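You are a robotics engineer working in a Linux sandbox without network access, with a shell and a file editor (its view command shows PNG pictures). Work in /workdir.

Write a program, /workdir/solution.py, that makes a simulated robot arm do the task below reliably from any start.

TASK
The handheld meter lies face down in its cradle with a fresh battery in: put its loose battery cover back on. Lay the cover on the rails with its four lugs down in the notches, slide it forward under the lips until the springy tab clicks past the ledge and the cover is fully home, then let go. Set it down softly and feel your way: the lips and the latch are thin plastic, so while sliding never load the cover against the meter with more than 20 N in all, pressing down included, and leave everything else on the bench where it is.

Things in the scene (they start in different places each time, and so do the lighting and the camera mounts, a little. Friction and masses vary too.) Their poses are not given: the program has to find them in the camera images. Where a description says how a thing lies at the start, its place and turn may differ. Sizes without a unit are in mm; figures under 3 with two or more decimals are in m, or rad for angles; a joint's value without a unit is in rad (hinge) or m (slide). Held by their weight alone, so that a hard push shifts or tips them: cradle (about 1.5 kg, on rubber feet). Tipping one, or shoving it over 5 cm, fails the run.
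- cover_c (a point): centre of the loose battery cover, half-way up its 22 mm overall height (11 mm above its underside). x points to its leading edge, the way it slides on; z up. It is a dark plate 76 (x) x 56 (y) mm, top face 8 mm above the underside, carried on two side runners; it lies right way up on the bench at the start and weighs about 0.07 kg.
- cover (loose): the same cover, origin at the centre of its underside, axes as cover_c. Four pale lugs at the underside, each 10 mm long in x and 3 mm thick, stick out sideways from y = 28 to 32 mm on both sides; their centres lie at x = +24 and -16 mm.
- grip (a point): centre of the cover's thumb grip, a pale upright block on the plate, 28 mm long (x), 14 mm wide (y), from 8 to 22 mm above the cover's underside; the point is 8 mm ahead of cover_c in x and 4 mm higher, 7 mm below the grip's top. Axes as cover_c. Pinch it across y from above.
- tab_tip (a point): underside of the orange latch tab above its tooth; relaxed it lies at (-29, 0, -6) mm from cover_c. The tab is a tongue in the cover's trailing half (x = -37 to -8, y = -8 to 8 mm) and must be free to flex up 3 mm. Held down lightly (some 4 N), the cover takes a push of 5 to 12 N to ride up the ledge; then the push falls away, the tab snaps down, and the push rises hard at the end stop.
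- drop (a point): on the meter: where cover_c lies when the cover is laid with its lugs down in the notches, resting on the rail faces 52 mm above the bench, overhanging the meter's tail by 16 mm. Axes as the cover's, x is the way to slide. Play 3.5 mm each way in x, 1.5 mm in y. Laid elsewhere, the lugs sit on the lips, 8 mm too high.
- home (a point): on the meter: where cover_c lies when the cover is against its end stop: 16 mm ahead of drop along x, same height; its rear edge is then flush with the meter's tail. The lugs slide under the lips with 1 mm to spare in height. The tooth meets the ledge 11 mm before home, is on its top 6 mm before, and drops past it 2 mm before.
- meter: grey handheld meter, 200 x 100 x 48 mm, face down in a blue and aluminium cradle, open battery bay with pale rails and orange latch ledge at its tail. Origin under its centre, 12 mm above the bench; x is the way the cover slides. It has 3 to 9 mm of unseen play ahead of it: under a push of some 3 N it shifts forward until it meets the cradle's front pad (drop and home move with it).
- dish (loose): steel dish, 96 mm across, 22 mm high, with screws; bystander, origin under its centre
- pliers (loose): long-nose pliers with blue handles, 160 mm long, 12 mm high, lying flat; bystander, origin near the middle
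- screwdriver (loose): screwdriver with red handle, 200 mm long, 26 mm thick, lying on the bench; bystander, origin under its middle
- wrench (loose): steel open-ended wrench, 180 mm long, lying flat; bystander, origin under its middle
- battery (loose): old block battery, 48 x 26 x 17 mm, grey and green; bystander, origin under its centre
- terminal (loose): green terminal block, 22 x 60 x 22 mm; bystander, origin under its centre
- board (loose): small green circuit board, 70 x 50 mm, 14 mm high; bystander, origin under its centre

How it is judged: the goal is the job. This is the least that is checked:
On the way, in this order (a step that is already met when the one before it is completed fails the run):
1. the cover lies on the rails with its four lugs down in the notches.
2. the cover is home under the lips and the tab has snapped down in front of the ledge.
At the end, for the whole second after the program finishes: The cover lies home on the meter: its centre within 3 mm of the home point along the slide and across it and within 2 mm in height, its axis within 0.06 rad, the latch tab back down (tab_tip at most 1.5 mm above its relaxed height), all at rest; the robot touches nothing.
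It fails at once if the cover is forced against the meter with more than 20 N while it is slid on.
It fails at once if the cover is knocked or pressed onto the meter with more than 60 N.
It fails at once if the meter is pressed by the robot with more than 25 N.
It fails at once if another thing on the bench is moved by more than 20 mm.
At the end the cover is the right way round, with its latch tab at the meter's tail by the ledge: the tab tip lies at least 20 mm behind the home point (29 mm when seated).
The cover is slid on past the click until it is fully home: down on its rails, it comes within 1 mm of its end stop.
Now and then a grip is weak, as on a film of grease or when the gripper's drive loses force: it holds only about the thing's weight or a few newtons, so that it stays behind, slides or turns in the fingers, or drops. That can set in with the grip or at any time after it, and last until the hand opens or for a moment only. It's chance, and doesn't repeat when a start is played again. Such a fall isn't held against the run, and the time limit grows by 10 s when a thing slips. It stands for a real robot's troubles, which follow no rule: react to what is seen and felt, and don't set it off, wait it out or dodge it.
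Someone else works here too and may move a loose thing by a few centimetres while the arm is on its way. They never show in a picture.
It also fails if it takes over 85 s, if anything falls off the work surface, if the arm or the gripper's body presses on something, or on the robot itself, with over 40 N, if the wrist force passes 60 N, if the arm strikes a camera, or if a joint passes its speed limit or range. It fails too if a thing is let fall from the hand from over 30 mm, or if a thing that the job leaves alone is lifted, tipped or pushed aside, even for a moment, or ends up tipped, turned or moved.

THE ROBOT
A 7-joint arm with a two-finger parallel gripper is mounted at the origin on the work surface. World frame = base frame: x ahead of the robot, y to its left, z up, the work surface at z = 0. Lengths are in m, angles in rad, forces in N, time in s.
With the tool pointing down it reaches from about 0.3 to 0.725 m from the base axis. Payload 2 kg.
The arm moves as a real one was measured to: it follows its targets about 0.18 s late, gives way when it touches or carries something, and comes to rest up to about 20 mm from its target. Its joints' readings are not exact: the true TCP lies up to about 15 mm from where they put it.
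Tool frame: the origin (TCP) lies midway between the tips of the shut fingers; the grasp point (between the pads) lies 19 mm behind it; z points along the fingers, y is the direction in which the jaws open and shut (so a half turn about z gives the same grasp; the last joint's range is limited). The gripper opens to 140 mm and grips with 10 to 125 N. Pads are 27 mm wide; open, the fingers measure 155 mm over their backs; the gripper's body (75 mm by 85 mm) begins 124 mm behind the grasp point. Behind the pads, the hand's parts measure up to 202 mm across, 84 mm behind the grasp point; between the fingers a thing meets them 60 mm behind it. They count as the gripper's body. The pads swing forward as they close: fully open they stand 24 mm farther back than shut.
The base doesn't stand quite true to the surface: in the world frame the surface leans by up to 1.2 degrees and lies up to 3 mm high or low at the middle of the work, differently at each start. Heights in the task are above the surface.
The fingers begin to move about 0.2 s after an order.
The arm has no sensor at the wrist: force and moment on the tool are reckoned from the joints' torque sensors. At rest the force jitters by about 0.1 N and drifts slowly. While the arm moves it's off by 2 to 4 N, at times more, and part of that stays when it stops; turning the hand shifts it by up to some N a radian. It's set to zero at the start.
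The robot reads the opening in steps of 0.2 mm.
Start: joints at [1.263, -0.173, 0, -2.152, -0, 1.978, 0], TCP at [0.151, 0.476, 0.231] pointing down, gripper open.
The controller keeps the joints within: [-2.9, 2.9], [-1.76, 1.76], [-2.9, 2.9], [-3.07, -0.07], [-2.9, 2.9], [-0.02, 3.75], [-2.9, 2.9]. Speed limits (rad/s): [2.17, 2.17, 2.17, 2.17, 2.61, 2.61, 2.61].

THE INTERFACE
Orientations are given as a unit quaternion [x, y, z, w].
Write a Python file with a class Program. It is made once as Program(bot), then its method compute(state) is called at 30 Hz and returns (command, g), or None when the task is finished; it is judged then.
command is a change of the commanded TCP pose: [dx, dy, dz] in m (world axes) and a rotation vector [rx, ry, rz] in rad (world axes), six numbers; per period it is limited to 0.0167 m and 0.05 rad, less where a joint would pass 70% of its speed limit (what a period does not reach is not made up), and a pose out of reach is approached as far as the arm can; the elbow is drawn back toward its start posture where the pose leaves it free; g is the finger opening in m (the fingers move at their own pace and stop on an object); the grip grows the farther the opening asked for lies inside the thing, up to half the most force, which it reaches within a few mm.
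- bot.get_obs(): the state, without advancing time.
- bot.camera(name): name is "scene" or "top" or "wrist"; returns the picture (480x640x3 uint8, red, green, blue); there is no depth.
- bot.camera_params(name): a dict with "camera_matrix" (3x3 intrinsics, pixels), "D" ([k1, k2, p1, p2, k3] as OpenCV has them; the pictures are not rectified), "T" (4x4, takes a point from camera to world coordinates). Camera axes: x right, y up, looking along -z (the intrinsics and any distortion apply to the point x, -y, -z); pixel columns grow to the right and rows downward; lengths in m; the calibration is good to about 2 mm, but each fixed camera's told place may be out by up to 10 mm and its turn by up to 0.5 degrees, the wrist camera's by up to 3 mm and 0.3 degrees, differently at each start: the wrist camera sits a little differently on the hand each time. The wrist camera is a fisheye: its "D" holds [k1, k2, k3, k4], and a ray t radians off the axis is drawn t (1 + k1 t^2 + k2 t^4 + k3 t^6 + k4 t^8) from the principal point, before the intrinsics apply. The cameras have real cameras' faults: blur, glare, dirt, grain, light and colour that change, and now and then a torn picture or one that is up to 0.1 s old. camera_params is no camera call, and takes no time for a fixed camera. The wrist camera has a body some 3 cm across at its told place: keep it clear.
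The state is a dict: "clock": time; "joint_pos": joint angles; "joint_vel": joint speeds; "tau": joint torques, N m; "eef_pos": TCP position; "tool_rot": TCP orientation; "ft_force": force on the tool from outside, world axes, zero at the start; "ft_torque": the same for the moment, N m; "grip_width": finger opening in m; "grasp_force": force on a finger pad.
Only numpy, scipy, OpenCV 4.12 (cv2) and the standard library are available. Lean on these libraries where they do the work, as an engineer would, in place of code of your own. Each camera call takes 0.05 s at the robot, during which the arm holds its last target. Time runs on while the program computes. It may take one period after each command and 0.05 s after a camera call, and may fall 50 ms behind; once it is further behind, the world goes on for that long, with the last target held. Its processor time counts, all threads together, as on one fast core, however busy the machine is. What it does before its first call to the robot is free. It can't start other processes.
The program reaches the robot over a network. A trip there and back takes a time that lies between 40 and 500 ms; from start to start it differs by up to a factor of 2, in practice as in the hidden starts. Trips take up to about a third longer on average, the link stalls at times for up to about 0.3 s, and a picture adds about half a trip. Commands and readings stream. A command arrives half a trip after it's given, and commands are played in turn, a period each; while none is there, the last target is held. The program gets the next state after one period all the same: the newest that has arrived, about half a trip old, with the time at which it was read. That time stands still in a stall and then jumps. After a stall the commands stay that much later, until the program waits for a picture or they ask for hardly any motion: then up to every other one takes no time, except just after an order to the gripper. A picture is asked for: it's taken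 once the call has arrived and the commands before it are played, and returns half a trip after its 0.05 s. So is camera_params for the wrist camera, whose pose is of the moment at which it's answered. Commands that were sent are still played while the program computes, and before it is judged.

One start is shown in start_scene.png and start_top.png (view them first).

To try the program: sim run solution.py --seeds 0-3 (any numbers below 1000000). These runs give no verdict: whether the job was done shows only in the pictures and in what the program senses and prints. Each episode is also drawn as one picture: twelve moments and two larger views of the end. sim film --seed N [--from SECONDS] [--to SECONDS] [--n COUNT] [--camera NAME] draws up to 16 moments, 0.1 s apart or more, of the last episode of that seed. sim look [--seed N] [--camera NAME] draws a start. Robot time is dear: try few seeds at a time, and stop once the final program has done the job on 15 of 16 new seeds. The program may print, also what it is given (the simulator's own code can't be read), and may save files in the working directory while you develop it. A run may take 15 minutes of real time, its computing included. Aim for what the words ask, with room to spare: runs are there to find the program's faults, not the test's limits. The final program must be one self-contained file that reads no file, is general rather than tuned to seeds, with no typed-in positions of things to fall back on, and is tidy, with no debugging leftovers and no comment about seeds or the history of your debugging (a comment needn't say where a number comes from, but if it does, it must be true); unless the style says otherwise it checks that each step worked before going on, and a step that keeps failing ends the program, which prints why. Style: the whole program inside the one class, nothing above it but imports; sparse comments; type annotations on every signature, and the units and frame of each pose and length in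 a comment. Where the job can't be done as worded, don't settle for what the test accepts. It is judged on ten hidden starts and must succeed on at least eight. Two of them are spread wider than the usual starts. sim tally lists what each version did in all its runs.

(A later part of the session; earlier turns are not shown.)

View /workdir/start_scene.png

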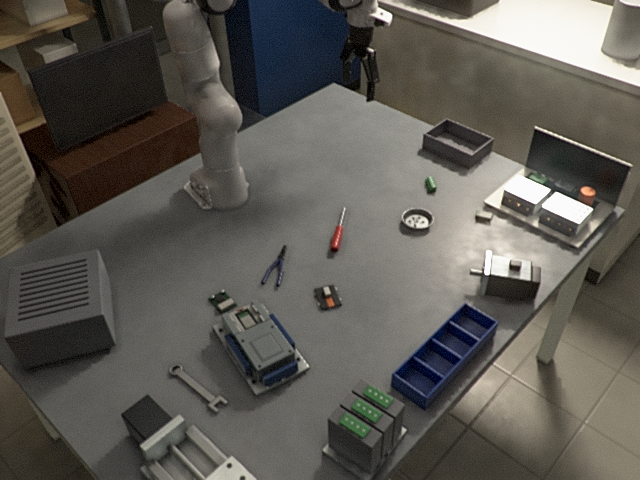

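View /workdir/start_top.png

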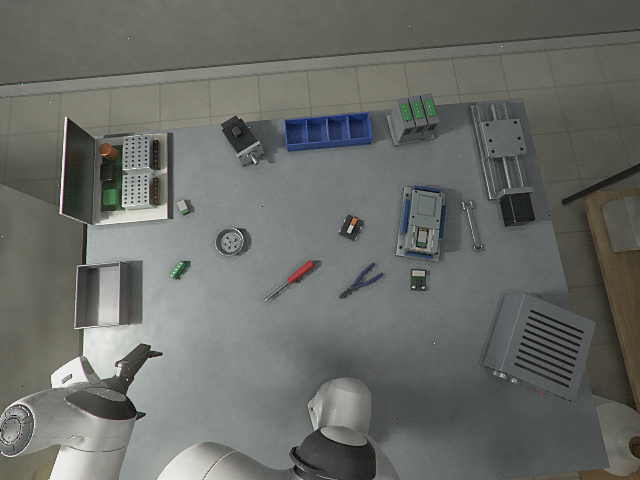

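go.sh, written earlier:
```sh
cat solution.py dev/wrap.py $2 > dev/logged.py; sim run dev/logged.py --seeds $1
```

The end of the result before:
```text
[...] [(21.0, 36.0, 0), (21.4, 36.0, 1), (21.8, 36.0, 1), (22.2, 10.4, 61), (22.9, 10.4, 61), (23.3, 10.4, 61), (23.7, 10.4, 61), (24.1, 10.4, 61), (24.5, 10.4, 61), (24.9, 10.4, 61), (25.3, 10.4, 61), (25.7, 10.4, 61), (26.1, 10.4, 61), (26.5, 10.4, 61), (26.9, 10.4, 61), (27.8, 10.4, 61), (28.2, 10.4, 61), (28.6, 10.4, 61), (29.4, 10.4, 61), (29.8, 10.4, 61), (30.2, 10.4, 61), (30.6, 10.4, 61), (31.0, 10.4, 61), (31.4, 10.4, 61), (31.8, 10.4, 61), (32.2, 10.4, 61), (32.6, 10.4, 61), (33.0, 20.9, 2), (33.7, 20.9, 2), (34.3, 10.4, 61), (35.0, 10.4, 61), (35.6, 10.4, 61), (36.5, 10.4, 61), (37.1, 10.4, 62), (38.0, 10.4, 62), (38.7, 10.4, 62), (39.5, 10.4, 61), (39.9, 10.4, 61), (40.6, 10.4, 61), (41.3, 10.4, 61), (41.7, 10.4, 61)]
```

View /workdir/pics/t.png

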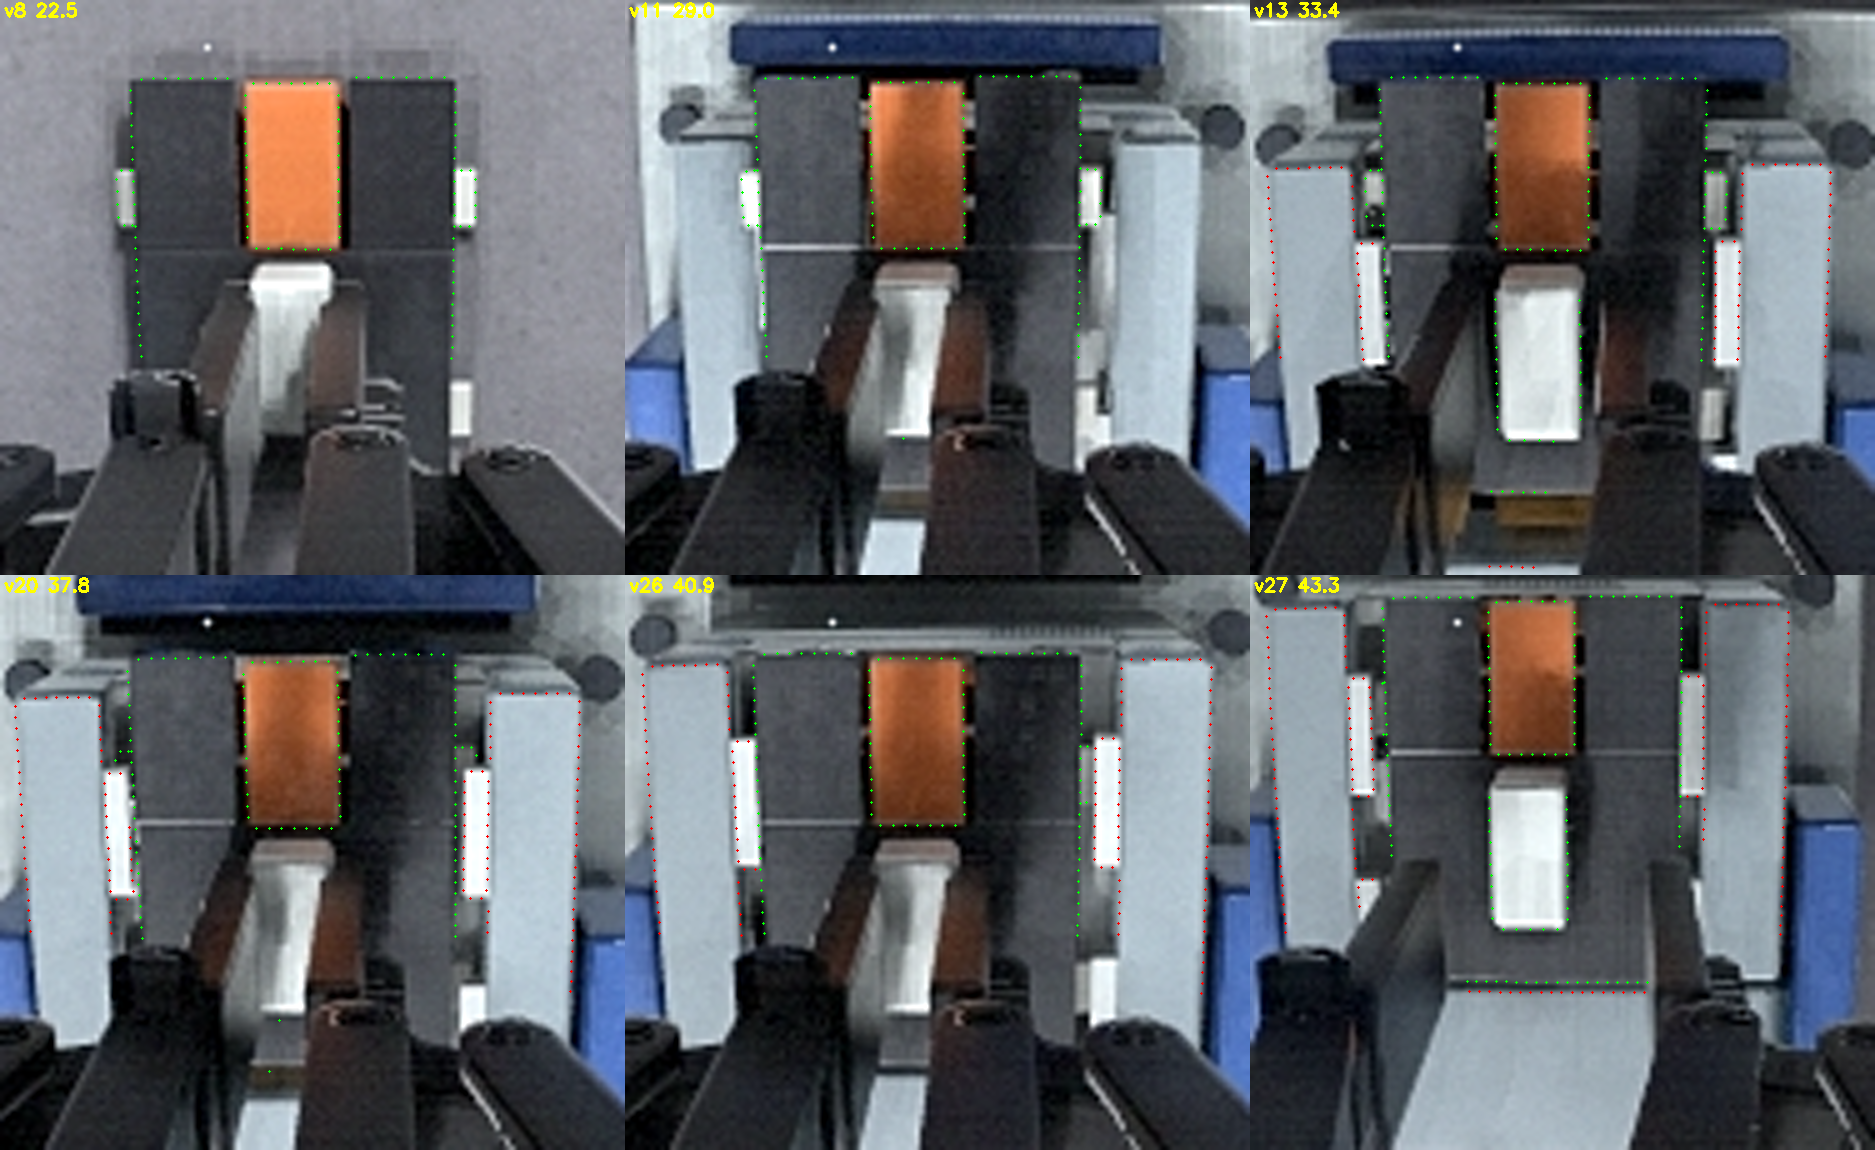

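```bash
cd /workdir; python3 - <<'E'
s=open('solution.py').read()
def rep(a,b):
    global s
    assert s.count(a)==1,(s.count(a),a); s=s.replace(a,b)
def block(a,b,new):
    global s
    i=s.index(a);j=s.index(b,i);s=s[:i]+new+s[j:]
import sys; sys.path.insert(0,'.')
from solution import Program as P
import textwrap
r=lambda v:('%g'%round(v,1))
rows=[f"('{a}', {r(c*.991)}, {b}, {e}, {r(z)}, {sg}, {ch})" for a,c,b,e,z,sg,ch in P.METER_EDGES]
block("    METER_EDGES = (","    COVER_EDGES","    METER_EDGES = (\n"+",\n".join("        "+", ".join(rows[i:i+3]) for i in range(0,len(rows),3))+")\n")
rep("    REACH = 0.70  # m from the base axis","    REACH = (0.33, 0.70)  # m from the base axis that moves and viewpoints keep within")
rep("0.021, 0.008  # finger openings, m\n    GRIP_WIDTH = 0.014  # m\n","0.021, 0.004  # finger openings, m\n    FIRM = 25.0  # N on a pad, the least for a sound grip\n")
rep("        self.roll = 0.0  # rad about the meter's x, added to the hand to free a lug that catches\n","        self.tare = np.zeros(3)  # N, world: the force read when nothing is touched\n        self.rock = 0.012  # rad, the next change of roll to try on a cover that sticks\n")
block("        for _ in range(6):\n            if not self.in_bay()","            if (yield from self.slide())",'''        for _ in range(6):
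            yield from self.find_cover()
            if self.in_bay():
                ready = yield from self.pinch()
            else:
                ready = (yield from self.pick()) and (yield from self.lay())
''')
rep("            if (yield from self.slide()) and (yield from self.let_go()):","            if ready and (yield from self.slide()):")
rep("        yield from self.rise(0.03)\n        raise","        yield from self.set_fingers(self.OPEN)\n        yield from self.rise(.03)\n        raise")
rep("self.travel(self.over(self.meter, (.06, 0, .09)))","self.travel(self.viewpoint(self.meter, (.06, 0, .09)))")
rep("self.meter, turns = found, []","self.meter, turns = found, [found[:3, :3]]")
rep("self.over(self.meter, (.075, side, .035))","self.viewpoint(self.meter, (.075, side, .035))")
rep("self.over(above, (.06, 0, .04))","self.viewpoint(above, (.06, 0, .04))")
rep('''            self.opening = self.OPEN
            yield from self.rise_to(self.meter[2, 3] + .035)
''','''            if self.opening < self.OPEN:
                yield from self.set_fingers(self.OPEN)
            self.opening = self.OPEN
            yield from self.rise_to(self.meter[2, 3] + .032)
''')
block("    def pinch(self)","    def levelled",'''    def pinch(self) -> Steps:
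        """Sets the fingertips on the plate either side of the grip and shuts them."""
        for _ in range(3):
            yield from self.travel(self.over(self.cover, self.GRASP[:3, 3] + (0, 0, .023)))
            aimed = self.cover
            if not (self.see_cover() or self.spot_cover(.08)):
                print('The cover is out of sight.')
                return False
            change = self.twist(self.cover, aimed)
            if np.linalg.norm(change[:2]) < .008 and abs(change[5]) < .15:
                break
        else:
            return False
        yield from self.glide(self.over(self.cover, self.GRASP[:3, 3] + (0, 0, .008)), .02)
        yield from self.settle(.001, .012, 2.0)
        if not (yield from self.touch_down(.019)):
            print('The fingers do not meet the cover.')
            return False
        return (yield from self.shut())

    def shut(self) -> Steps:
        """Shuts the fingers on the grip, afresh if the pads feel too little force."""
        for _ in range(3):
            yield from self.set_fingers(self.PINCH)
            if not self.holding():
                print('The fingers missed the grip.')
                return False
            if self.state['grasp_force'] > self.FIRM:
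                return True
            print('The grip is weak.')
            yield from self.set_fingers(self.LOOSE)
        return False

    def pick(self) -> Steps:
        if not (yield from self.pinch()):
            return False
        if self.state['grip_width'] > .0135:
            print("The grip is askew in the fingers: turning the cover into the wrist's range.")
            turn = self.pose(turn=(0, 0, -0.5 * np.sign(self.state['joint_pos'][6])))
            yield from self.rise(.004)
            yield from self.travel(self.goal @ turn)
            self.cover = self.cover @ np.linalg.inv(turn)
            return False
        self.held = np.linalg.inv(self.GRASP)
        if not self.see_held((.004, .004, .002, .002, .002, .003), 5):
            print('The cover is not seen in the fingers.')
            return False
        rest, taken = self.goal, self.held
        yield from self.rise(.016)
        yield from self.wait(0.25)
        if self.firm() and self.see_held((.002, .0005, .002, .002, .02, .002), 3) and self.unmoved(taken):
            yield from self.rise_to(self.meter[2, 3] + .04)
            if self.firm():
                return True
        print('The grip does not hold the cover.')
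        if self.holding():
            yield from self.glide(self.shifted(rest, np.array([0, 0, .002, 0, 0, 0])), .05)
            yield from self.wait(0.3)
        return False

    def lay(self) -> Steps:
        """Carries the cover to the notches, sets it down and lets it settle flat on the rails."""
        for command in self.travel(self.placing(.03)):
            yield command
            if not self.holding():
                return self.lost()
            self.cover = self.hand() @ self.held
        for retry in (False, True):
            if retry:
                print('The lugs are on the lips: lifting to aim again.')
                yield from self.rise(.012)
                yield from self.wait(0.4)
            for height, speed, patience in ((.021, .025, 0.8), (.014, .015, 2.5)):
                if not self.holding():
                    return self.lost()
                if not self.see_held((.002, .0005, .001, .002, .02, .002), 4):
                    print('The cover has shifted out of sight in the fingers.')
                if not self.see_meter((.003, .003, .002, .001, .001, .01), 4):
                    raise RuntimeError('the meter is not where it was')
                yield from self.glide(self.placing(height), speed)
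                yield from self.settle(.0005, .006, patience)
            yield from self.touch_down(.022)
            if not self.holding():
                return self.lost()
            self.cover = self.hand() @ self.held
            if self.in_bay():
                break
        yield from self.set_fingers(self.LOOSE)
        if not (self.see_both(self.hand() @ self.held) and self.in_bay()):
            print('The lugs are not down in the notches.')
            return False
        return (yield from self.shut())

    def lost(self) -> bool:
        print('The cover slipped from the fingers.')
        self.cover = self.levelled(self.cover)
        self.cover[2, 3] = self.meter[2, 3] - self.RAILS
        return False

    def slide(self) -> Steps:
        """Pushes the cover home in short steps, with a look and a feel after each, and lets go."""
        self.goal = self.hand()
        self.see_both(self.cover)
        self.held = np.linalg.inv(self.goal) @ self.cover
        _, across, _ = self.meter[:3, :3].T
        ahead, up = self.meter[:3, 0], self.meter[:3, 2]
        gap, push, down, unseen, seated = -self.on_meter()[0], 0.0, self.HOLD_DOWN, 0, False
        for _ in range(24):
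            aside = np.clip((self.placing(0.0)[:3, 3] - self.goal[:3, 3]) @ across, -.0005, .0005)
            stride = 0.0 if unseen or (gap < .0015 and push > 9) else .0035 if push < 9 else .002
            for _ in range(12):
                felt = self.state['ft_force'] - self.tare
                down = np.clip(down + (self.HOLD_DOWN - felt @ up) / self.RATE, 0, 7)
                if -felt @ ahead < self.PUSH_LIMIT + 1 and self.firm():
                    self.goal = self.shifted(self.goal, np.r_[(stride * ahead + aside * across) / 12, 0, 0, 0])
                yield self.servo(down=down, ahead=ahead)
            if not self.firm():
                print('The grip has gone weak.')
                break
            unseen = 0 if self.see_both(self.hand() @ self.held) else unseen + 1
            slip = (self.hand() @ self.held - self.cover)[:3, 3] @ ahead
            if unseen > 1 or (not unseen and slip > .003):
                print('The cover is not following the fingers.')
                break
            if unseen:
                continue
            push = self.push(ahead)
            moved, gap = gap + self.on_meter()[0], -self.on_meter()[0]
            seated = moved < .0005 and (gap < .0015 and push > 6 or gap < .003 and push > 13)
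            if seated:
                break
            if push > (8 if gap > .0118 else self.PUSH_LIMIT):
                print(f'The cover sticks {gap * 1e3:.1f} mm before home.')
                self.meter = self.meter @ self.pose(turn=(self.rock, 0, 0))
                self.rock = -np.sign(self.rock) * (abs(self.rock) + .012)
                break
        yield from self.let_go()
        return self.see_both(self.cover) and seated and self.in_bay() and self.on_meter()[0] > -.003

    def let_go(self) -> Steps:
        """Takes the push off, opens and rises clear of the grip."""
        ahead = self.meter[:3, 0]
        back = min((self.hand()[:3, 3] - self.goal[:3, 3]) @ ahead + .002, 0)
        for period in range(24):
            if period < 15:
                self.goal = self.shifted(self.goal, np.r_[back / 15 * ahead, 0, 0, 0])
            yield self.servo(down=1.0, ahead=ahead)
        yield from self.set_fingers(self.OPEN)
        yield from self.rise(.028)
        yield from self.come_to_rest()

    def holding(self) -> bool:
        return self.state['grip_width'] > .0075

    def firm(self) -> bool:
        return self.holding() and self.state['grasp_force'] > self.FIRM

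    def unmoved(self, taken: np.ndarray) -> bool:
        """Whether the cover still has about the given pose in the hand frame."""
        change = self.twist(self.held, taken)
        return np.linalg.norm(change[:3]) < .004 and np.linalg.norm(change[3:]) < .08

    def on_meter(self) -> np.ndarray:
        """The cover's place in the meter frame, m."""
        return (np.linalg.inv(self.meter) @ self.cover)[:3, 3]

    def in_bay(self) -> bool:
        """Whether the cover is down on the rails, anywhere from the notches to home."""
        x, y, z = self.on_meter()
        return (self.DROP - .005 < x < .003 and abs(y) < .0025 and abs(z) < .0042
                and abs(self.twist(self.cover, self.meter)[5]) < .08)

    def over(self, frame: np.ndarray, place: Sequence[float]) -> np.ndarray:
        """Hand pose pointing down at a place (m) in the given frame, as square to it as the wrist allows."""
        target = frame @ self.pose(place, (np.pi, 0, 0))
        angles = self.wrist_angle(target) + np.array([-2, 0, 2]) * np.pi
        excess = angles - np.clip(angles, -self.WRIST_RANGE, self.WRIST_RANGE)
        choice = np.argmin(np.abs(excess) + .04 * np.abs(angles - self.wrist_angle(self.goal)))
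        return self.shifted(target, np.r_[0, 0, 0, frame[:3, 2] * excess[choice]])

    def viewpoint(self, frame: np.ndarray, place: Sequence[float]) -> np.ndarray:
        """As over, but drawn to within easy reach."""
        target = self.over(frame, place)
        radius = np.linalg.norm(target[:2, 3])
        target[:2, 3] *= np.clip(radius, *self.REACH) / radius
        return target

    def placing(self, height: float) -> np.ndarray:
        """Hand pose, square to the rails, that holds the cover this high (m) over the notches."""
        return self.meter @ self.pose((self.DROP, 0, height), (np.pi, 0, 0)) @ self.pose(-self.held[:3, 3])

''')
rep("        _, across, _ = self.meter[:3, :3].T\n        ahead, up = self.meter[:3, 0], self.meter[:3, 2]\n","        ahead, across, up = self.meter[:3, :3].T\n")
rep('''spin * share)
            yield self.servo(learn=False)
        yield from self.wait(0.35)
''','''spin * share)
            self.goal[:2, 3] *= max(1, nearest / np.linalg.norm(self.goal[:2, 3]))
            yield self.servo(learn=False)
        yield from self.come_to_rest()

    def come_to_rest(self) -> Steps:
        recent = deque(maxlen=4)
        for period in range(int(self.RATE)):
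            yield self.servo(learn=False)
            recent.append(self.hand())
            change = self.twist(recent[-1], recent[0])
            if period > self.LAG and np.linalg.norm(change[:3]) < .0005 and np.linalg.norm(change[3:]) < .002:
                return
''')
rep("        way = np.linalg.norm(rest[:3])\n","        way = np.linalg.norm(rest[:3])\n        nearest = min(self.REACH[0], np.linalg.norm(origin[:2, 3]), np.linalg.norm(target[:2, 3]))\n")
rep("axis=0)  # N, world: the force read when nothing is touched","axis=0)")
block("    def see_cover(","    def spot_cover",'''    def see_cover(self) -> bool:
        found, quality = self.fit(self.look(), 'cover', self.cover, (.004, .004, .003, .01, .01, .05), 4)
        if quality > 0.5:
            self.cover = found
        return quality > 0.5

    def see_held(self, spread: Sequence[float], reach: float) -> bool:
        for widen in (1, 1, 3):
            view = self.look()
            found, quality = self.fit(view, 'cover', view['hand'] @ self.held, np.array(spread) * widen,
                                      reach * widen)
            if quality > 0.5:
                self.cover, self.held = found, np.linalg.inv(view['hand']) @ found
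                return True
        return False

    def see_both(self, guess: np.ndarray) -> bool:
        """Measures the meter, and the cover on it near the guessed pose, in one picture."""
        guess = self.shifted(guess, np.r_[0, 0, 0, self.twist(self.meter, guess)[3:]])
        for reach in (4, 8):
            view = self.look()
            cover, cover_quality = self.fit(view, 'cover', guess, (.004, .002, .0007, .002, .002, .008), reach)
            view['screens'].append((cover, self.COVER_BOXES))
            meter, quality = self.fit(view, 'meter', self.meter, (.004, .002, .0005, .001, .001, .005), reach)
            if min(quality, cover_quality) > 0.5:
                self.meter, self.cover = meter, cover
                return True
        return False

''')
rep("        edges = edges[~self.hidden(view, guess, edges[:, :3])]\n","        screens = view['screens'] + [(self.meter, self.METER_BOXES)] * (thing == 'cover')\n        edges = edges[~self.hidden(view['T'][:3, 3], screens, guess, edges[:, :3])]\n")
rep('''def hidden(view: dict, frame: np.ndarray, points: np.ndarray) -> np.ndarray:
        """Which points (m, in the given frame) the view's screens keep from the camera."""
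        eye, result = view['T'][:3, 3], np.zeros(len(points), bool)''','''def hidden(eye: np.ndarray, screens: list, frame: np.ndarray, points: np.ndarray) -> np.ndarray:
        """Which points (m, in the given frame) the screens, each a pose and boxes, keep from the eye (m, world)."""
        result = np.zeros(len(points), bool)''')
rep("in view['screens']:\n","in screens:\n")
rep('''        quality = min(met[across[:, 0] != 0].mean(), met[across[:, 0] == 0].mean())
        return guess @ self.pose(change[:3], change[3:]), float(np.nan_to_num(quality))''','''        shares = met @ np.abs(across[:, :2]) / (np.abs(across[:, :2]).sum(0) + 1)  # of x edges, of y edges
        return guess @ self.pose(change[:3], change[3:]), float(np.sqrt(shares.prod()))''')
open('solution.py','w').write(s)
E
sed -i "s/P.hidden(dict(v,screens=f\['screens'\]),/P.hidden(v['T'][:3,3],f['screens'],/" dev/ov.py
cat > dev/scan.py <<'E'
from common import *
import sys,subprocess; sys.path.insert(0,'.')
from solution import Program
d=pickle.load(open(sorted(glob.glob('data/p0*'))[0],'rb'))
class Bot:
    def get_obs(s): return d['s']
    def camera_params(s,n): return d[n+'_p']
p=Program(Bot())
for seed in range(int(sys.argv[1]),int(sys.argv[2])):
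    f=subprocess.run(f'sim look --seed {seed} --camera top',shell=True,capture_output=True,text=True).stdout.split()[-1]
    v=dict(d['top_p'],image=np.ascontiguousarray(cv2.imread(f)[...,::-1]));mid=p.pose((.55,0,0))
    m,a=p.search(v,'meter',mid@p.pose((0,0,.052)),(.25,.55),.006,np.pi);c,b=p.search(v,'cover',mid,(.25,.55),.003,np.pi)
    print(seed,f[-12:],'meter',m[:2,3].round(2),round(np.arctan2(m[1,0],m[0,0]),2),round(a,2),'cover',c[:2,3].round(2),round(np.hypot(*c[:2,3]),2),'wrist',round(p.wrist_angle(c),2),round(b,2))
E
time python3 dev/scan.py 2 34
```

```text
2 s/look_6.png meter [0.56 0.03] -0.17 0.62 cover [0.55 0.24] 0.6 wrist 0.04 0.83
3 s/look_7.png meter [0.57 0.17] 0.05 0.56 cover [ 0.6  -0.21] 0.63 wrist -2.91 0.91
4 s/look_8.png meter [0.54 0.07] -0.39 0.61 cover [0.56 0.36] 0.67 wrist -1.42 0.77
5 s/look_9.png meter [0.51 0.32] -0.06 0.52 cover [ 0.53 -0.25] 0.58 wrist 2.96 0.89
6 /look_10.png meter [ 0.51 -0.18] -0.17 0.66 cover [ 0.6  -0.01] 0.6 wrist -0.69 0.9
7 /look_11.png meter [ 0.39 -0.27] -0.39 0.66 cover [0.5  0.29] 0.58 wrist 0.14 0.83
8 /look_12.png meter [0.53 0.05] 0.27 0.58 cover [ 0.56 -0.29] 0.63 wrist 0.02 0.92
9 /look_13.png meter [0.44 0.3 ] 0.27 0.61 cover [0.66 0.07] 0.66 wrist 2.81 0.86
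10 /look_14.png meter [ 0.49 -0.17] -0.28 0.67 cover [0.61 0.25] 0.66 wrist -0.42 0.87
11 /look_15.png meter [ 0.54 -0.03] -0.39 0.56 cover [ 0.45 -0.34] 0.57 wrist -0.14 0.88
12 /look_16.png meter [ 0.56 -0.19] -0.17 0.67 cover [0.62 0.3 ] 0.69 wrist -0.51 0.8
13 /look_17.png meter [ 0.56 -0.12] -0.17 0.65 cover [0.6  0.35] 0.69 wrist -0.44 0.74
14 /look_18.png meter [0.54 0.28] 0.16 0.56 cover [ 0.58 -0.27] 0.64 wrist 1.25 0.87
15 /look_19.png meter [0.55 0.14] -0.39 0.57 cover [ 0.52 -0.36] 0.63 wrist -1.86 0.85
16 /look_20.png meter [0.5  0.24] -0.06 0.62 cover [0.54 0.03] 0.54 wrist -0.62 0.86
17 /look_21.png meter [0.59 0.06] -0.17 0.63 cover [ 0.57 -0.17] 0.6 wrist -0.67 0.89
18 /look_22.png meter [ 0.45 -0.09] -0.39 0.65 cover [ 0.62 -0.35] 0.72 wrist 1.16 0.84
19 /look_23.png meter [0.42 0.36] -0.28 0.4 cover [ 0.46 -0.32] 0.56 wrist -2.46 0.93
20 /look_24.png meter [0.49 0.05] -0.06 0.62 cover [ 0.54 -0.34] 0.64 wrist 0.66 0.91
21 /look_25.png meter [ 0.54 -0.09] -0.17 0.67 cover [0.58 0.16] 0.6 wrist 2.23 0.89
22 /look_26.png meter [ 0.53 -0.22] -3.14 0.51 cover [ 0.71 -0.  ] 0.71 wrist -0.24 0.89
23 /look_27.png meter [0.61 0.02] -0.28 0.63 cover [0.67 0.23] 0.71 wrist 1.12 0.86
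24 /look_28.png meter [ 0.47 -0.05] -0.06 0.66 cover [0.53 0.36] 0.64 wrist -0.96 0.83
25 /look_29.png meter [ 0.51 -0.33] -0.17 0.7 cover [0.66 0.2 ] 0.69 wrist 2.12 0.78
26 /look_30.png meter [0.56 0.23] 0.05 0.57 cover [ 0.57 -0.19] 0.6 wrist 2.53 0.91
27 /look_31.png meter [0.47 0.01] -0.17 0.66 cover [0.56 0.18] 0.59 wrist -2.7 0.82
28 /look_32.png meter [0.41 0.33] -0.5 0.46 cover [ 0.63 -0.18] 0.65 wrist -2.85 0.88
29 /look_33.png meter [ 0.42 -0.1 ] -0.28 0.61 cover [0.63 0.31] 0.7 wrist 2.71 0.84
30 /look_34.png meter [ 0.47 -0.26] 0.05 0.69 cover [ 0.68 -0.05] 0.68 wrist -2.22 0.82
31 /look_35.png meter [ 0.46 -0.15] 0.05 0.68 cover [0.66 0.16] 0.67 wrist 2.36 0.88
32 /look_36.png meter [ 0.64 -0.01] -0.17 0.57 cover [ 0.65 -0.31] 0.72 wrist -0.68 0.89
33 /look_37.png meter [ 0.5  -0.25] -0.28 0.62 cover [0.62 0.26] 0.67 wrist 0.31 0.82

real	6m14.721s
user	0m25.961s
sys	0m6.869s
```

```bash
cd /workdir; cat > dev/t4.py <<'E'
from common import *
d=pickle.load(open(sorted(glob.glob('data/p0*'))[0],'rb'))
o=[]
for seed,c in [(19,(.42,.36)),(22,(.55,-.22)),(28,(.41,.33)),(5,(.51,.32)),(3,(.57,.17)),(25,(.51,-.33)),(11,(.54,-.03)),(32,(.64,-.01))]:
    im=cv2.imread(f'pics/look_{seed+4}.png')[...,::-1].copy()
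    o.append(ortho(im,d['top_p'],0,(c[0]+.05,c[1]),0,.06,.2,.15,.0008))
save('pics/t.png',np.vstack([np.hstack(o[:4]),np.hstack(o[4:])]))
E
python3 dev/t4.py
```

View /workdir/pics/t.png

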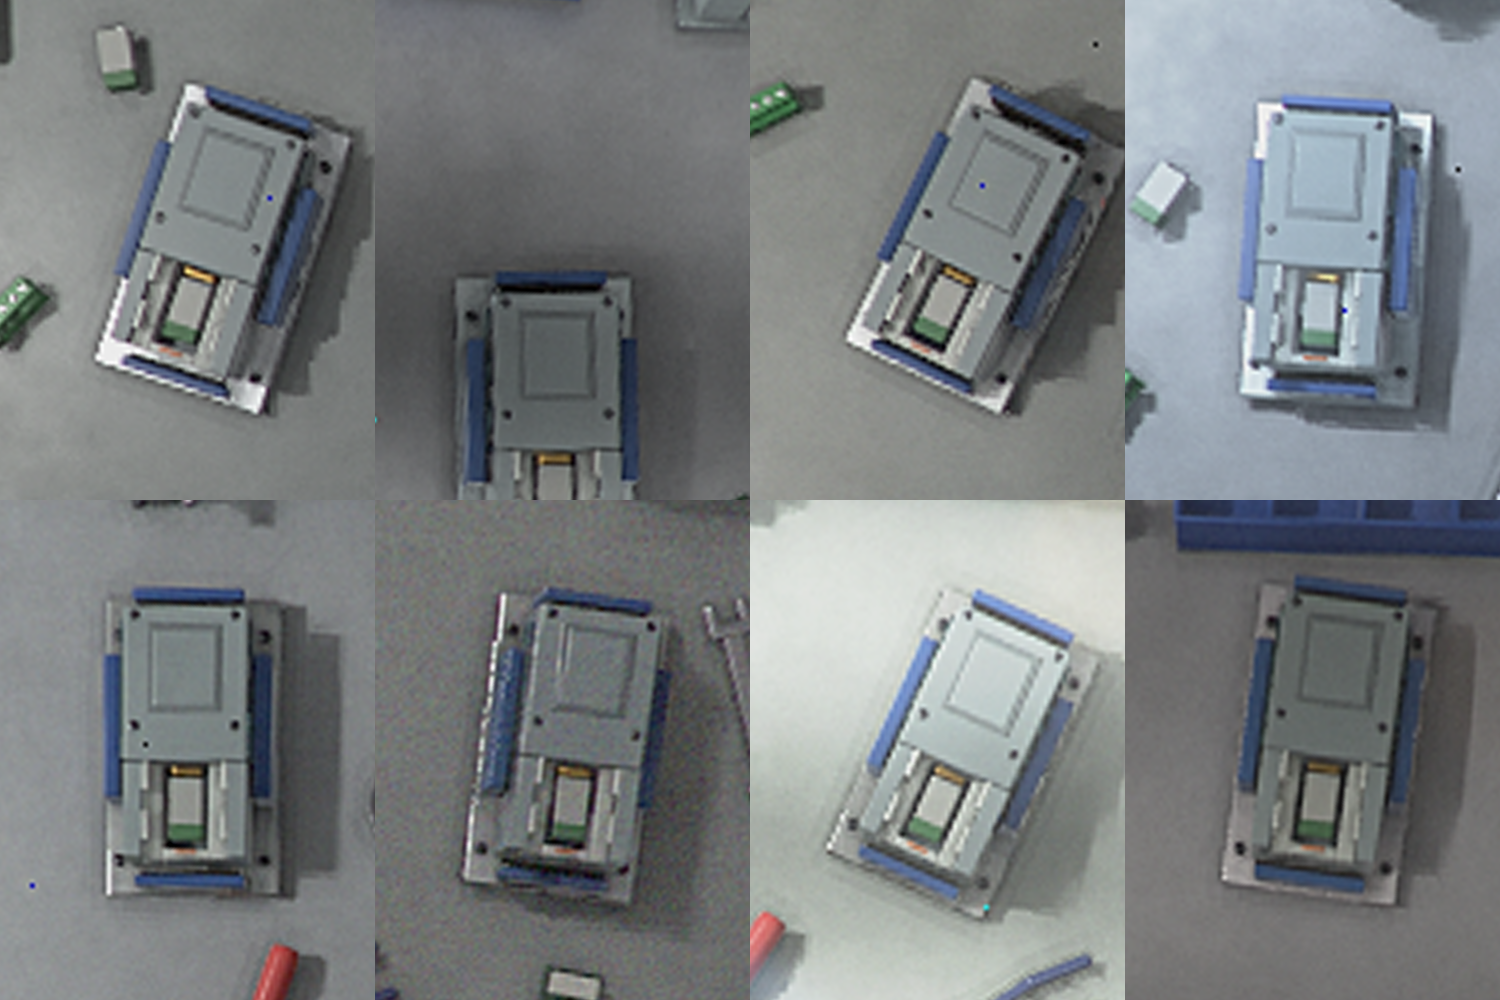

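```bash
cd /workdir; cat > dev/t5.py <<'E'
from common import *
import sys; sys.path.insert(0,'.')
from solution import Program
from multiprocessing import Pool
cv2.setNumThreads(1)
d=pickle.load(open(sorted(glob.glob('data/p0*'))[0],'rb'))
class Bot:
    def get_obs(s): return d['s']
    def camera_params(s,n): return d[n+'_p']
def one(a):
    seed,(wl,wg)=a
    p=Program(Bot())
    def features(image):
        r,g,b=cv2.split(np.log(image.astype(np.float32)+12));return cv2.merge([(r+g+b)/3*wl,r-b])
    p.features=features
    p.faces['bay']=[(-38,38,0,50,(135,148,152))]+list(p.METER_FACES[5:])
    v=dict(d['top_p'],image=np.ascontiguousarray(cv2.imread(f'pics/look_{seed+4}.png')[...,::-1]));mid=p.pose((.55,0,0))
    m,a=p.search(v,'meter',mid@p.pose((0,0,.052)),(.25,.55),.006,np.pi);c,b=p.search(v,'cover',mid,(.25,.55),.003,np.pi)
    fl=m@p.pose((.12,0,0),(0,0,np.pi))
    r=[p.search(v,'bay',x,(.02,.02),.002,.15) for x in (m,fl)];r.sort(key=lambda x:-x[1]);m=r[0][0]
    return a,b,r[0][1],r[1][1],np.arctan2(m[1,0],m[0,0]),*m[:2,3],*c[:2,3],np.arctan2(c[1,0],c[0,0])
ref=None
for w in [(1,0),(.6,0),(.4,0),(.25,0)]:
    E=np.array(Pool(4).map(one,[(s,w) for s in range(2,34)]))
    if ref is None: ref=E
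    print(w,'min',E[:,:3].min(0),'mean',E[:,:4].mean(0),'flipmax',E[:,3].max().round(2),'margin',(E[:,2]-E[:,3]).min().round(2),'yaw',abs(E[:,4]).max().round(2),abs(E-ref)[:,4:].max(0))
E
OMP_NUM_THREADS=1 python3 dev/t5.py
```

```text
(1, 0) min [0.402  0.7395 0.4621] mean [0.6086 0.8584 0.5673 0.0731] flipmax 0.15 margin 0.33 yaw 0.44 [0. 0. 0. 0. 0. 0.]
(0.6, 0) min [0.4883 0.7913 0.449 ] mean [0.6458 0.8755 0.5332 0.0618] flipmax 0.09 margin 0.39 yaw 0.44 [0.071  0.0019 0.002  0.003  0.003  0.1467]
(0.4, 0) min [0.564  0.8247 0.4377] mean [0.6824 0.89   0.5056 0.0825] flipmax 0.1 margin 0.36 yaw 0.44 [0.071  0.002  0.002  0.003  0.003  0.1467]
(0.25, 0) min [0.6056 0.8473 0.4243] mean [0.7154 0.9017 0.4822 0.1261] flipmax 0.15 margin 0.3 yaw 0.47 [0.071  0.002  0.0023 0.003  0.003  0.1467]
```

```bash
cd /workdir; python3 - <<'E'
s=open('solution.py').read()
def rep(a,b):
    global s
    assert s.count(a)==1,(s.count(a),a); s=s.replace(a,b)
def block(a,b,new):
    global s
    i=s.index(a);j=s.index(b,i);s=s[:i]+new+s[j:]
block("    METER_FACES = (","    COVER_FACES",'''    CRADLE_FACES = (
        (-54, -46, 0, 41, (35, 50, 105)), (-46, -41, 0, 37, (25, 25, 25)), (10, 120, 52, 63, (55, 80, 150)),
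        (166, 174, 0, 41, (55, 80, 150)), (38, 162, 0, 50, (135, 148, 152)))
    BAY_FACES = (
        (-38, 38, 0, 50, (135, 148, 152)), (-38, 38, 0, 34, (165, 165, 165)), (-30, 38, 0, 19, (40, 40, 40)),
        (-22, -10, 0, 13, (65, 125, 70)), (-10, 27, 0, 13, (165, 165, 165)), (27, 35, 0, 12, (110, 80, 35)),
        (-36, -32, 0, 9, (215, 115, 60)))
''')
rep("{'meter': self.METER_FACES, 'cover'","{'meter': self.CRADLE_FACES + self.BAY_FACES, 'bay': self.BAY_FACES, 'cover'")
rep("cv2.merge([(red + green + blue) / 3, red - blue])","cv2.merge([0.4 * (red + green + blue) / 3, red - blue])")
rep(".004 * disc.sum()",".002 * disc.sum()")
block("    def overview(","    def survey_meter",'''    def overview(self, thing: str) -> np.ndarray:
        """Rough pose of the meter or the cover, from the top camera."""
        middle = self.pose((.55, 0, self.RAILS if thing == 'meter' else 0))  # of the ground the arm can reach
        for _ in range(3):
            view = dict(self.bot.camera_params('top'), image=self.bot.camera('top'))
            found, score = self.search(view, thing, middle, (.25, .55), .006 if thing == 'meter' else .003, np.pi)
            if thing == 'cover' and score > self.LIKENESS:
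                return found
            if thing == 'meter':
                # The cradle looks much the same both ways round: the bay tells which end is the tail.
                ends = [self.search(view, 'bay', end, (.02, .02), .002, 0.15)
                        for end in (found, found @ self.pose((.12, 0, 0), (0, 0, np.pi)))]
                found, score = self.best(ends)
                if score > 0.25:
                    return found
        raise RuntimeError(f'the top camera does not show the {thing}')

''')
rep("self.overview(with_meter=True)","self.meter, self.cover = self.overview('meter'), self.overview('cover')")
rep("self.overview(with_meter=False)","self.cover = self.overview('cover')")
rep("self.search(view, 'meter', self.meter, (.06, .06), .002, 0.25)","self.search(view, 'bay', self.meter, (.06, .06), .0015, 0.25)")
rep("guess, score = guesses[int(np.argmax([score for _, score in guesses]))]","guess, score = self.best(guesses)")
rep('''        if score > 0.45 and quality > 0.5:
            self.cover = found
        return score > 0.45 and quality > 0.5
''','''        seen = score > self.LIKENESS and quality > 0.5
        if seen:
            self.cover = found
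        return seen

    @staticmethod
    def best(matches: list[tuple[np.ndarray, float]]) -> tuple[np.ndarray, float]:
        return matches[int(np.argmax([score for _, score in matches]))]
''')
rep("    CHANNELS =","    LIKENESS = 0.6  # least template score for the cover\n    CHANNELS =")
open('solution.py','w').write(s)
E
cat > dev/t6.py <<'E'
from common import *
import sys; sys.path.insert(0,'.')
from solution import Program
d=pickle.load(open(sorted(glob.glob('data/p0*'))[0],'rb'))
class Bot:
    def get_obs(s): return d['s']
    def camera_params(s,n): return d[n+'_p']
p=Program(Bot());r=pickle.load(open('data/r_2774_108.pkl','rb'));M=r['log'][-1]['meter']
print('bay',[round(p.search(r['views'][i],'bay',M@p.pose((.02,.02,0),(0,0,.1)),(.06,.06),.0015,.25)[1],2) for i in (0,1,2)])
for i in (0,1,3,4,27):
    v=r['views'][i];print(i,[(round(x[1],2),x[0][:2,3].round(3)) for x in [p.search(v,'cover',p.pose((*v['hand'][:2,3],z)),(.2,.2),.002,np.pi) for z in (.006,.064)]])
E
python3 dev/t6.py; bash dev/go.sh 2-5
```

```text
bay [0.5, 0.45, 0.46]
0 [(0.65, array([0.377, 0.163])), (0.69, array([0.383, 0.191]))]
1 [(0.61, array([0.382, 0.169])), (0.69, array([0.388, 0.195]))]
3 [(0.89, array([ 0.59 , -0.224])), (0.77, array([ 0.59 , -0.222]))]
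4 [(0.91, array([ 0.593, -0.225])), (0.71, array([ 0.603, -0.217]))]
27 [(0.78, array([0.466, 0.314])), (0.86, array([0.456, 0.316]))]
seed 2: ran (40.78 s, 0.41 s of it while the program computed)
  peaks (forces smoothed over 0.04 s; joint_speed as a share of its limit): {'wrist_N': 7.56, 'joint_speed': 0.28}; upsets: ['cover was moved 19 mm at 8.2 s']
  printed:
    [0.0] survey_meter/travel
    [7.3] find_cover/travel
    [9.7] pick/pinch/travel
    [18.0] lay
    The grip is weak.
    [29.7] slide
       t=30.5 on=[-18.   -0.2  -0.3] held=[-8.3 -0.9 12.1] push=1.6 ft=[-1.7 -0.3  0.5] q=0.77,0.85
       t=31.1 on=[-14.6  -0.5  -0.3] held=[-8.3 -0.9 12.1] push=1.6 ft=[-1.6 -0.1  2.1] q=0.75,0.81
       t=31.7 on=[-11.4  -0.2  -0.1] held=[-8.3 -0.9 12.1] push=2.3 ft=[-2.9  1.1  2.2] q=0.64,0.83
       t=32.3 on=[-10.6  -0.2  -0.2] held=[-8.3 -0.9 12.1] push=3.7 ft=[-4.2  1.8  2.5] q=0.61,0.82
       t=33.0 on=[-9.2  0.  -0.3] held=[-8.3 -0.9 12.1] push=4.8 ft=[-5.1  1.1  3.4] q=0.61,0.90
       t=33.5 on=[-8.1  0.1 -0.1] held=[-8.3 -0.9 12.1] push=5.7 ft=[-6.   1.3  2.7] q=0.57,0.92
       t=34.1 on=[-4.5  0.   0.2] held=[-8.3 -0.9 12.1] push=4.7 ft=[-3.8 -0.2  2.6] q=0.68,0.65
       t=34.9 on=[-1.8 -0.  -0.1] held=[-8.3 -0.9 12.1] push=5.3 ft=[-5.2  0.1  2.3] q=0.70,0.66
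       t=35.4 on=[-1.3  0.  -0.3] held=[-8.3 -0.9 12.1] push=4.3 ft=[-2.7 -0.4  1.7] q=0.74,0.61
       t=36.0 on=[ 0.1 -1.3 -1.4] held=[-8.3 -0.9 12.1] push=5.5 ft=[-4.6  0.7  3.1] q=0.73,0.74
       t=36.6 on=[ 0.1 -1.4 -1.4] held=[-8.3 -0.9 12.1] push=7.1 ft=[-5.8  0.5  3.2] q=0.76,0.80
    The cover is home.
    [39.2] 
    LOG 2681_77
seed 3: ran (58.32 s, 0.61 s of it while the program computed)
  peaks (forces smoothed over 0.04 s; joint_speed as a share of its limit): {'wrist_N': 9.91, 'joint_speed': 0.61}; upsets: ['cover was moved 25 mm at 8.2 s']
  printed:
    [0.1] survey_meter/travel
    [6.9] find_cover/travel
    [10.4] pick/pinch/travel
    [17.8] lay
    [28.3] slide
       t=29.1 on=[-14.3   0.2   0.7] held=[-7.7 -0.4  6.1] push=1.4 ft=[-1.1 -0.5  3.2] q=0.56,0.77
       t=29.7 on=[-11.7   0.3   1.1] held=[-7.7 -0.4  6.1] push=1.6 ft=[-0.8 -0.1  4. ] q=0.59,0.80
       t=30.3 on=[-9.8  0.3  1.1] held=[-7.7 -0.4  6.1] push=2.2 ft=[-1.4 -1.2  3.1] q=0.54,0.77
       t=30.9 on=[-7.6  0.8  1.6] held=[-7.7 -0.4  6.1] push=3.2 ft=[-3.  -0.3  4.3] q=0.59,0.78
       t=31.5 on=[-6.7  0.8  1.7] held=[-7.7 -0.4  6.1] push=3.5 ft=[-3.1  0.1  2.8] q=0.60,0.86
    The cover is not following the fingers.
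    [34.7] find_cover/travel
    [36.0] pinch/travel
    The fingers do not meet the cover.
    [40.8] find_cover/rise_to/rise
    [42.4] pinch/travel
    [48.8] slide
       t=49.6 on=[-11.1   1.    0. ] held=[-10.4  -1.3   7.9] push=1.2 ft=[-1.3 -0.1  4.2] q=0.63,0.87
       t=50.2 on=[-10.3   1.    0. ] held=[-10.4  -1.3   7.9] push=2.2 ft=[-1.7 -0.3  3.2] q=0.58,0.88
       t=50.8 on=[-8.8  1.  -0.2] held=[-10.4  -1.3   7.9] push=3.1 ft=[-2.5  0.8  2.9] q=0.55,0.89
       t=51.4 on=[-7.2  1.  -0.2] held=[-10.4  -1.3   7.9] push=4.0 ft=[-3.3  1.1  2.1] q=0.63,0.89
       t=52.0 on=[-6.2  1.   0.1] held=[-10.4  -1.3   7.9] push=4.4 ft=[-3.8  0.9  2. ] q=0.61,0.89
       t=52.5 on=[-6.3  0.9  0.1] held=[-10.4  -1.3   7.9] push=4.6 ft=[-4.   2.2  3.8] q=0.62,0.86
       t=53.1 on=[-0.8 -0.5 -0.1] held=[-10.4  -1.3   7.9] push=3.8 ft=[-3.5  0.8  2.8] q=0.58,0.89
       t=53.7 on=[-0.6 -0.6  0.2] held=[-10.4  -1.3   7.9] push=5.3 ft=[-4.5  1.1  3.6] q=0.62,0.94
       t=54.3 on=[-0.6 -0.6  0.4] held=[-10.4  -1.3   7.9] push=6.5 ft=[-5.   0.7  3.5] q=0.59,0.91
    The cover is home.
    [56.7] 
    LOG 2609_10
seed 4: ran (40.13 s, 0.43 s of it while the program computed)
  peaks (forces smoothed over 0.04 s; joint_speed as a share of its limit): {'wrist_N': 8.06, 'joint_speed': 0.4}
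  printed:
    [0.1] survey_meter/travel
    [7.5] find_cover/travel
    [11.6] pick/pinch/travel
    [18.6] lay
    [28.9] slide
       t=29.7 on=[-17.2  -0.5   1.5] held=[-8.6 -0.1 10. ] push=1.0 ft=[-0.2 -0.5  0.7] q=0.74,0.76
       t=30.4 on=[-15.8  -1.3   1.4] held=[-8.6 -0.1 10. ] push=1.0 ft=[0.1 1.  0.1] q=0.72,0.60
       t=31.0 on=[-12.5  -0.6   2. ] held=[-8.6 -0.1 10. ] push=1.9 ft=[-1.9 -0.4  1.7] q=0.50,0.70
       t=31.6 on=[-10.9  -0.3   2.3] held=[-8.6 -0.1 10. ] push=3.0 ft=[-2.9 -2.3  3.2] q=0.50,0.69
       t=32.2 on=[-9.4  0.2  2. ] held=[-8.6 -0.1 10. ] push=4.2 ft=[-4.  -2.8  3.6] q=0.52,0.82
       t=32.8 on=[-9.   0.1  2.2] held=[-8.6 -0.1 10. ] push=4.7 ft=[-4.3 -1.1  3.8] q=0.54,0.82
       t=33.4 on=[-4.6  0.1  2.5] held=[-8.6 -0.1 10. ] push=3.8 ft=[-2.5 -0.1  3. ] q=0.60,0.63
       t=34.1 on=[-2.4  0.4  2.9] held=[-8.6 -0.1 10. ] push=4.4 ft=[-2.9 -0.2  4.3] q=0.67,0.63
       t=34.7 on=[-0.1 -0.   3.9] held=[-8.6 -0.1 10. ] push=2.0 ft=[ 1.2 -0.5 -0.4] q=0.57,0.68
       t=35.3 on=[-0.9 -1.4  2.5] held=[-8.6 -0.1 10. ] push=5.4 ft=[-4.1 -1.   3.3] q=0.69,0.83
       t=35.9 on=[-0.9 -1.4  2.4] held=[-8.6 -0.1 10. ] push=7.0 ft=[-5.5 -1.2  3.4] q=0.67,0.83
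    The cover is home.
    [38.5] 
    LOG 2735_1
seed 5: ran (58.68 s, 0.67 s of it while the program computed)
  peaks (forces smoothed over 0.04 s; joint_speed as a share of its limit): {'wrist_N': 10.2, 'joint_speed': 0.35}
  printed:
    [0.0] survey_meter/travel
    [6.7] find_cover/travel
    [11.0] pick/pinch/travel
    [18.9] lay
    [29.6] slide
    The grip has gone weak.
    [32.6] find_cover/travel
    [33.8] pinch/travel
    [39.1] slide
    The grip has gone weak.
    [42.1] find_cover/travel
    [43.3] pinch/travel
    [49.5] slide
       t=50.3 on=[-11.3   0.4   2.8] held=[-10.9  -1.6   8.3] push=2.5 ft=[-3.4 -2.7  3.2] q=0.52,0.84
       t=50.9 on=[-10.6   0.6   2.8] held=[-10.9  -1.6   8.3] push=3.4 ft=[-3.7 -2.2  1.7] q=0.57,0.70
       t=51.4 on=[-9.4  0.1  2.7] held=[-10.9  -1.6   8.3] push=4.4 ft=[-4.6 -0.8  1.8] q=0.51,0.72
       t=52.0 on=[-8.6 -0.3  2.7] held=[-10.9  -1.6   8.3] push=4.7 ft=[-4.9  0.2  2.6] q=0.50,0.69
       t=52.8 on=[-5.6 -0.3  2.5] held=[-10.9  -1.6   8.3] push=5.1 ft=[-5.5 -1.   3.5] q=0.53,0.78
       t=53.4 on=[-2.5 -0.7  2.9] held=[-10.9  -1.6   8.3] push=4.0 ft=[-4.3  0.4  4.7] q=0.60,0.86
       t=54.0 on=[-0.3 -1.7  0.4] held=[-10.9  -1.6   8.3] push=5.4 ft=[-5.3 -0.6  5.4] q=0.75,0.65
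       t=54.6 on=[-0.2 -1.7  0.3] held=[-10.9  -1.6   8.3] push=6.8 ft=[-6.2 -0.6  5. ] q=0.75,0.68
    The cover is home.
    [57.1] 
    LOG 2699_-5
seed 2 drawn, picture: /workdir/pics/film_8_2.png
seed 3 drawn, picture: /workdir/pics/film_8_3.png
seed 4 drawn, picture: /workdir/pics/film_8_4.png
seed 5 drawn, picture: /workdir/pics/film_8_5.png
4 run
```

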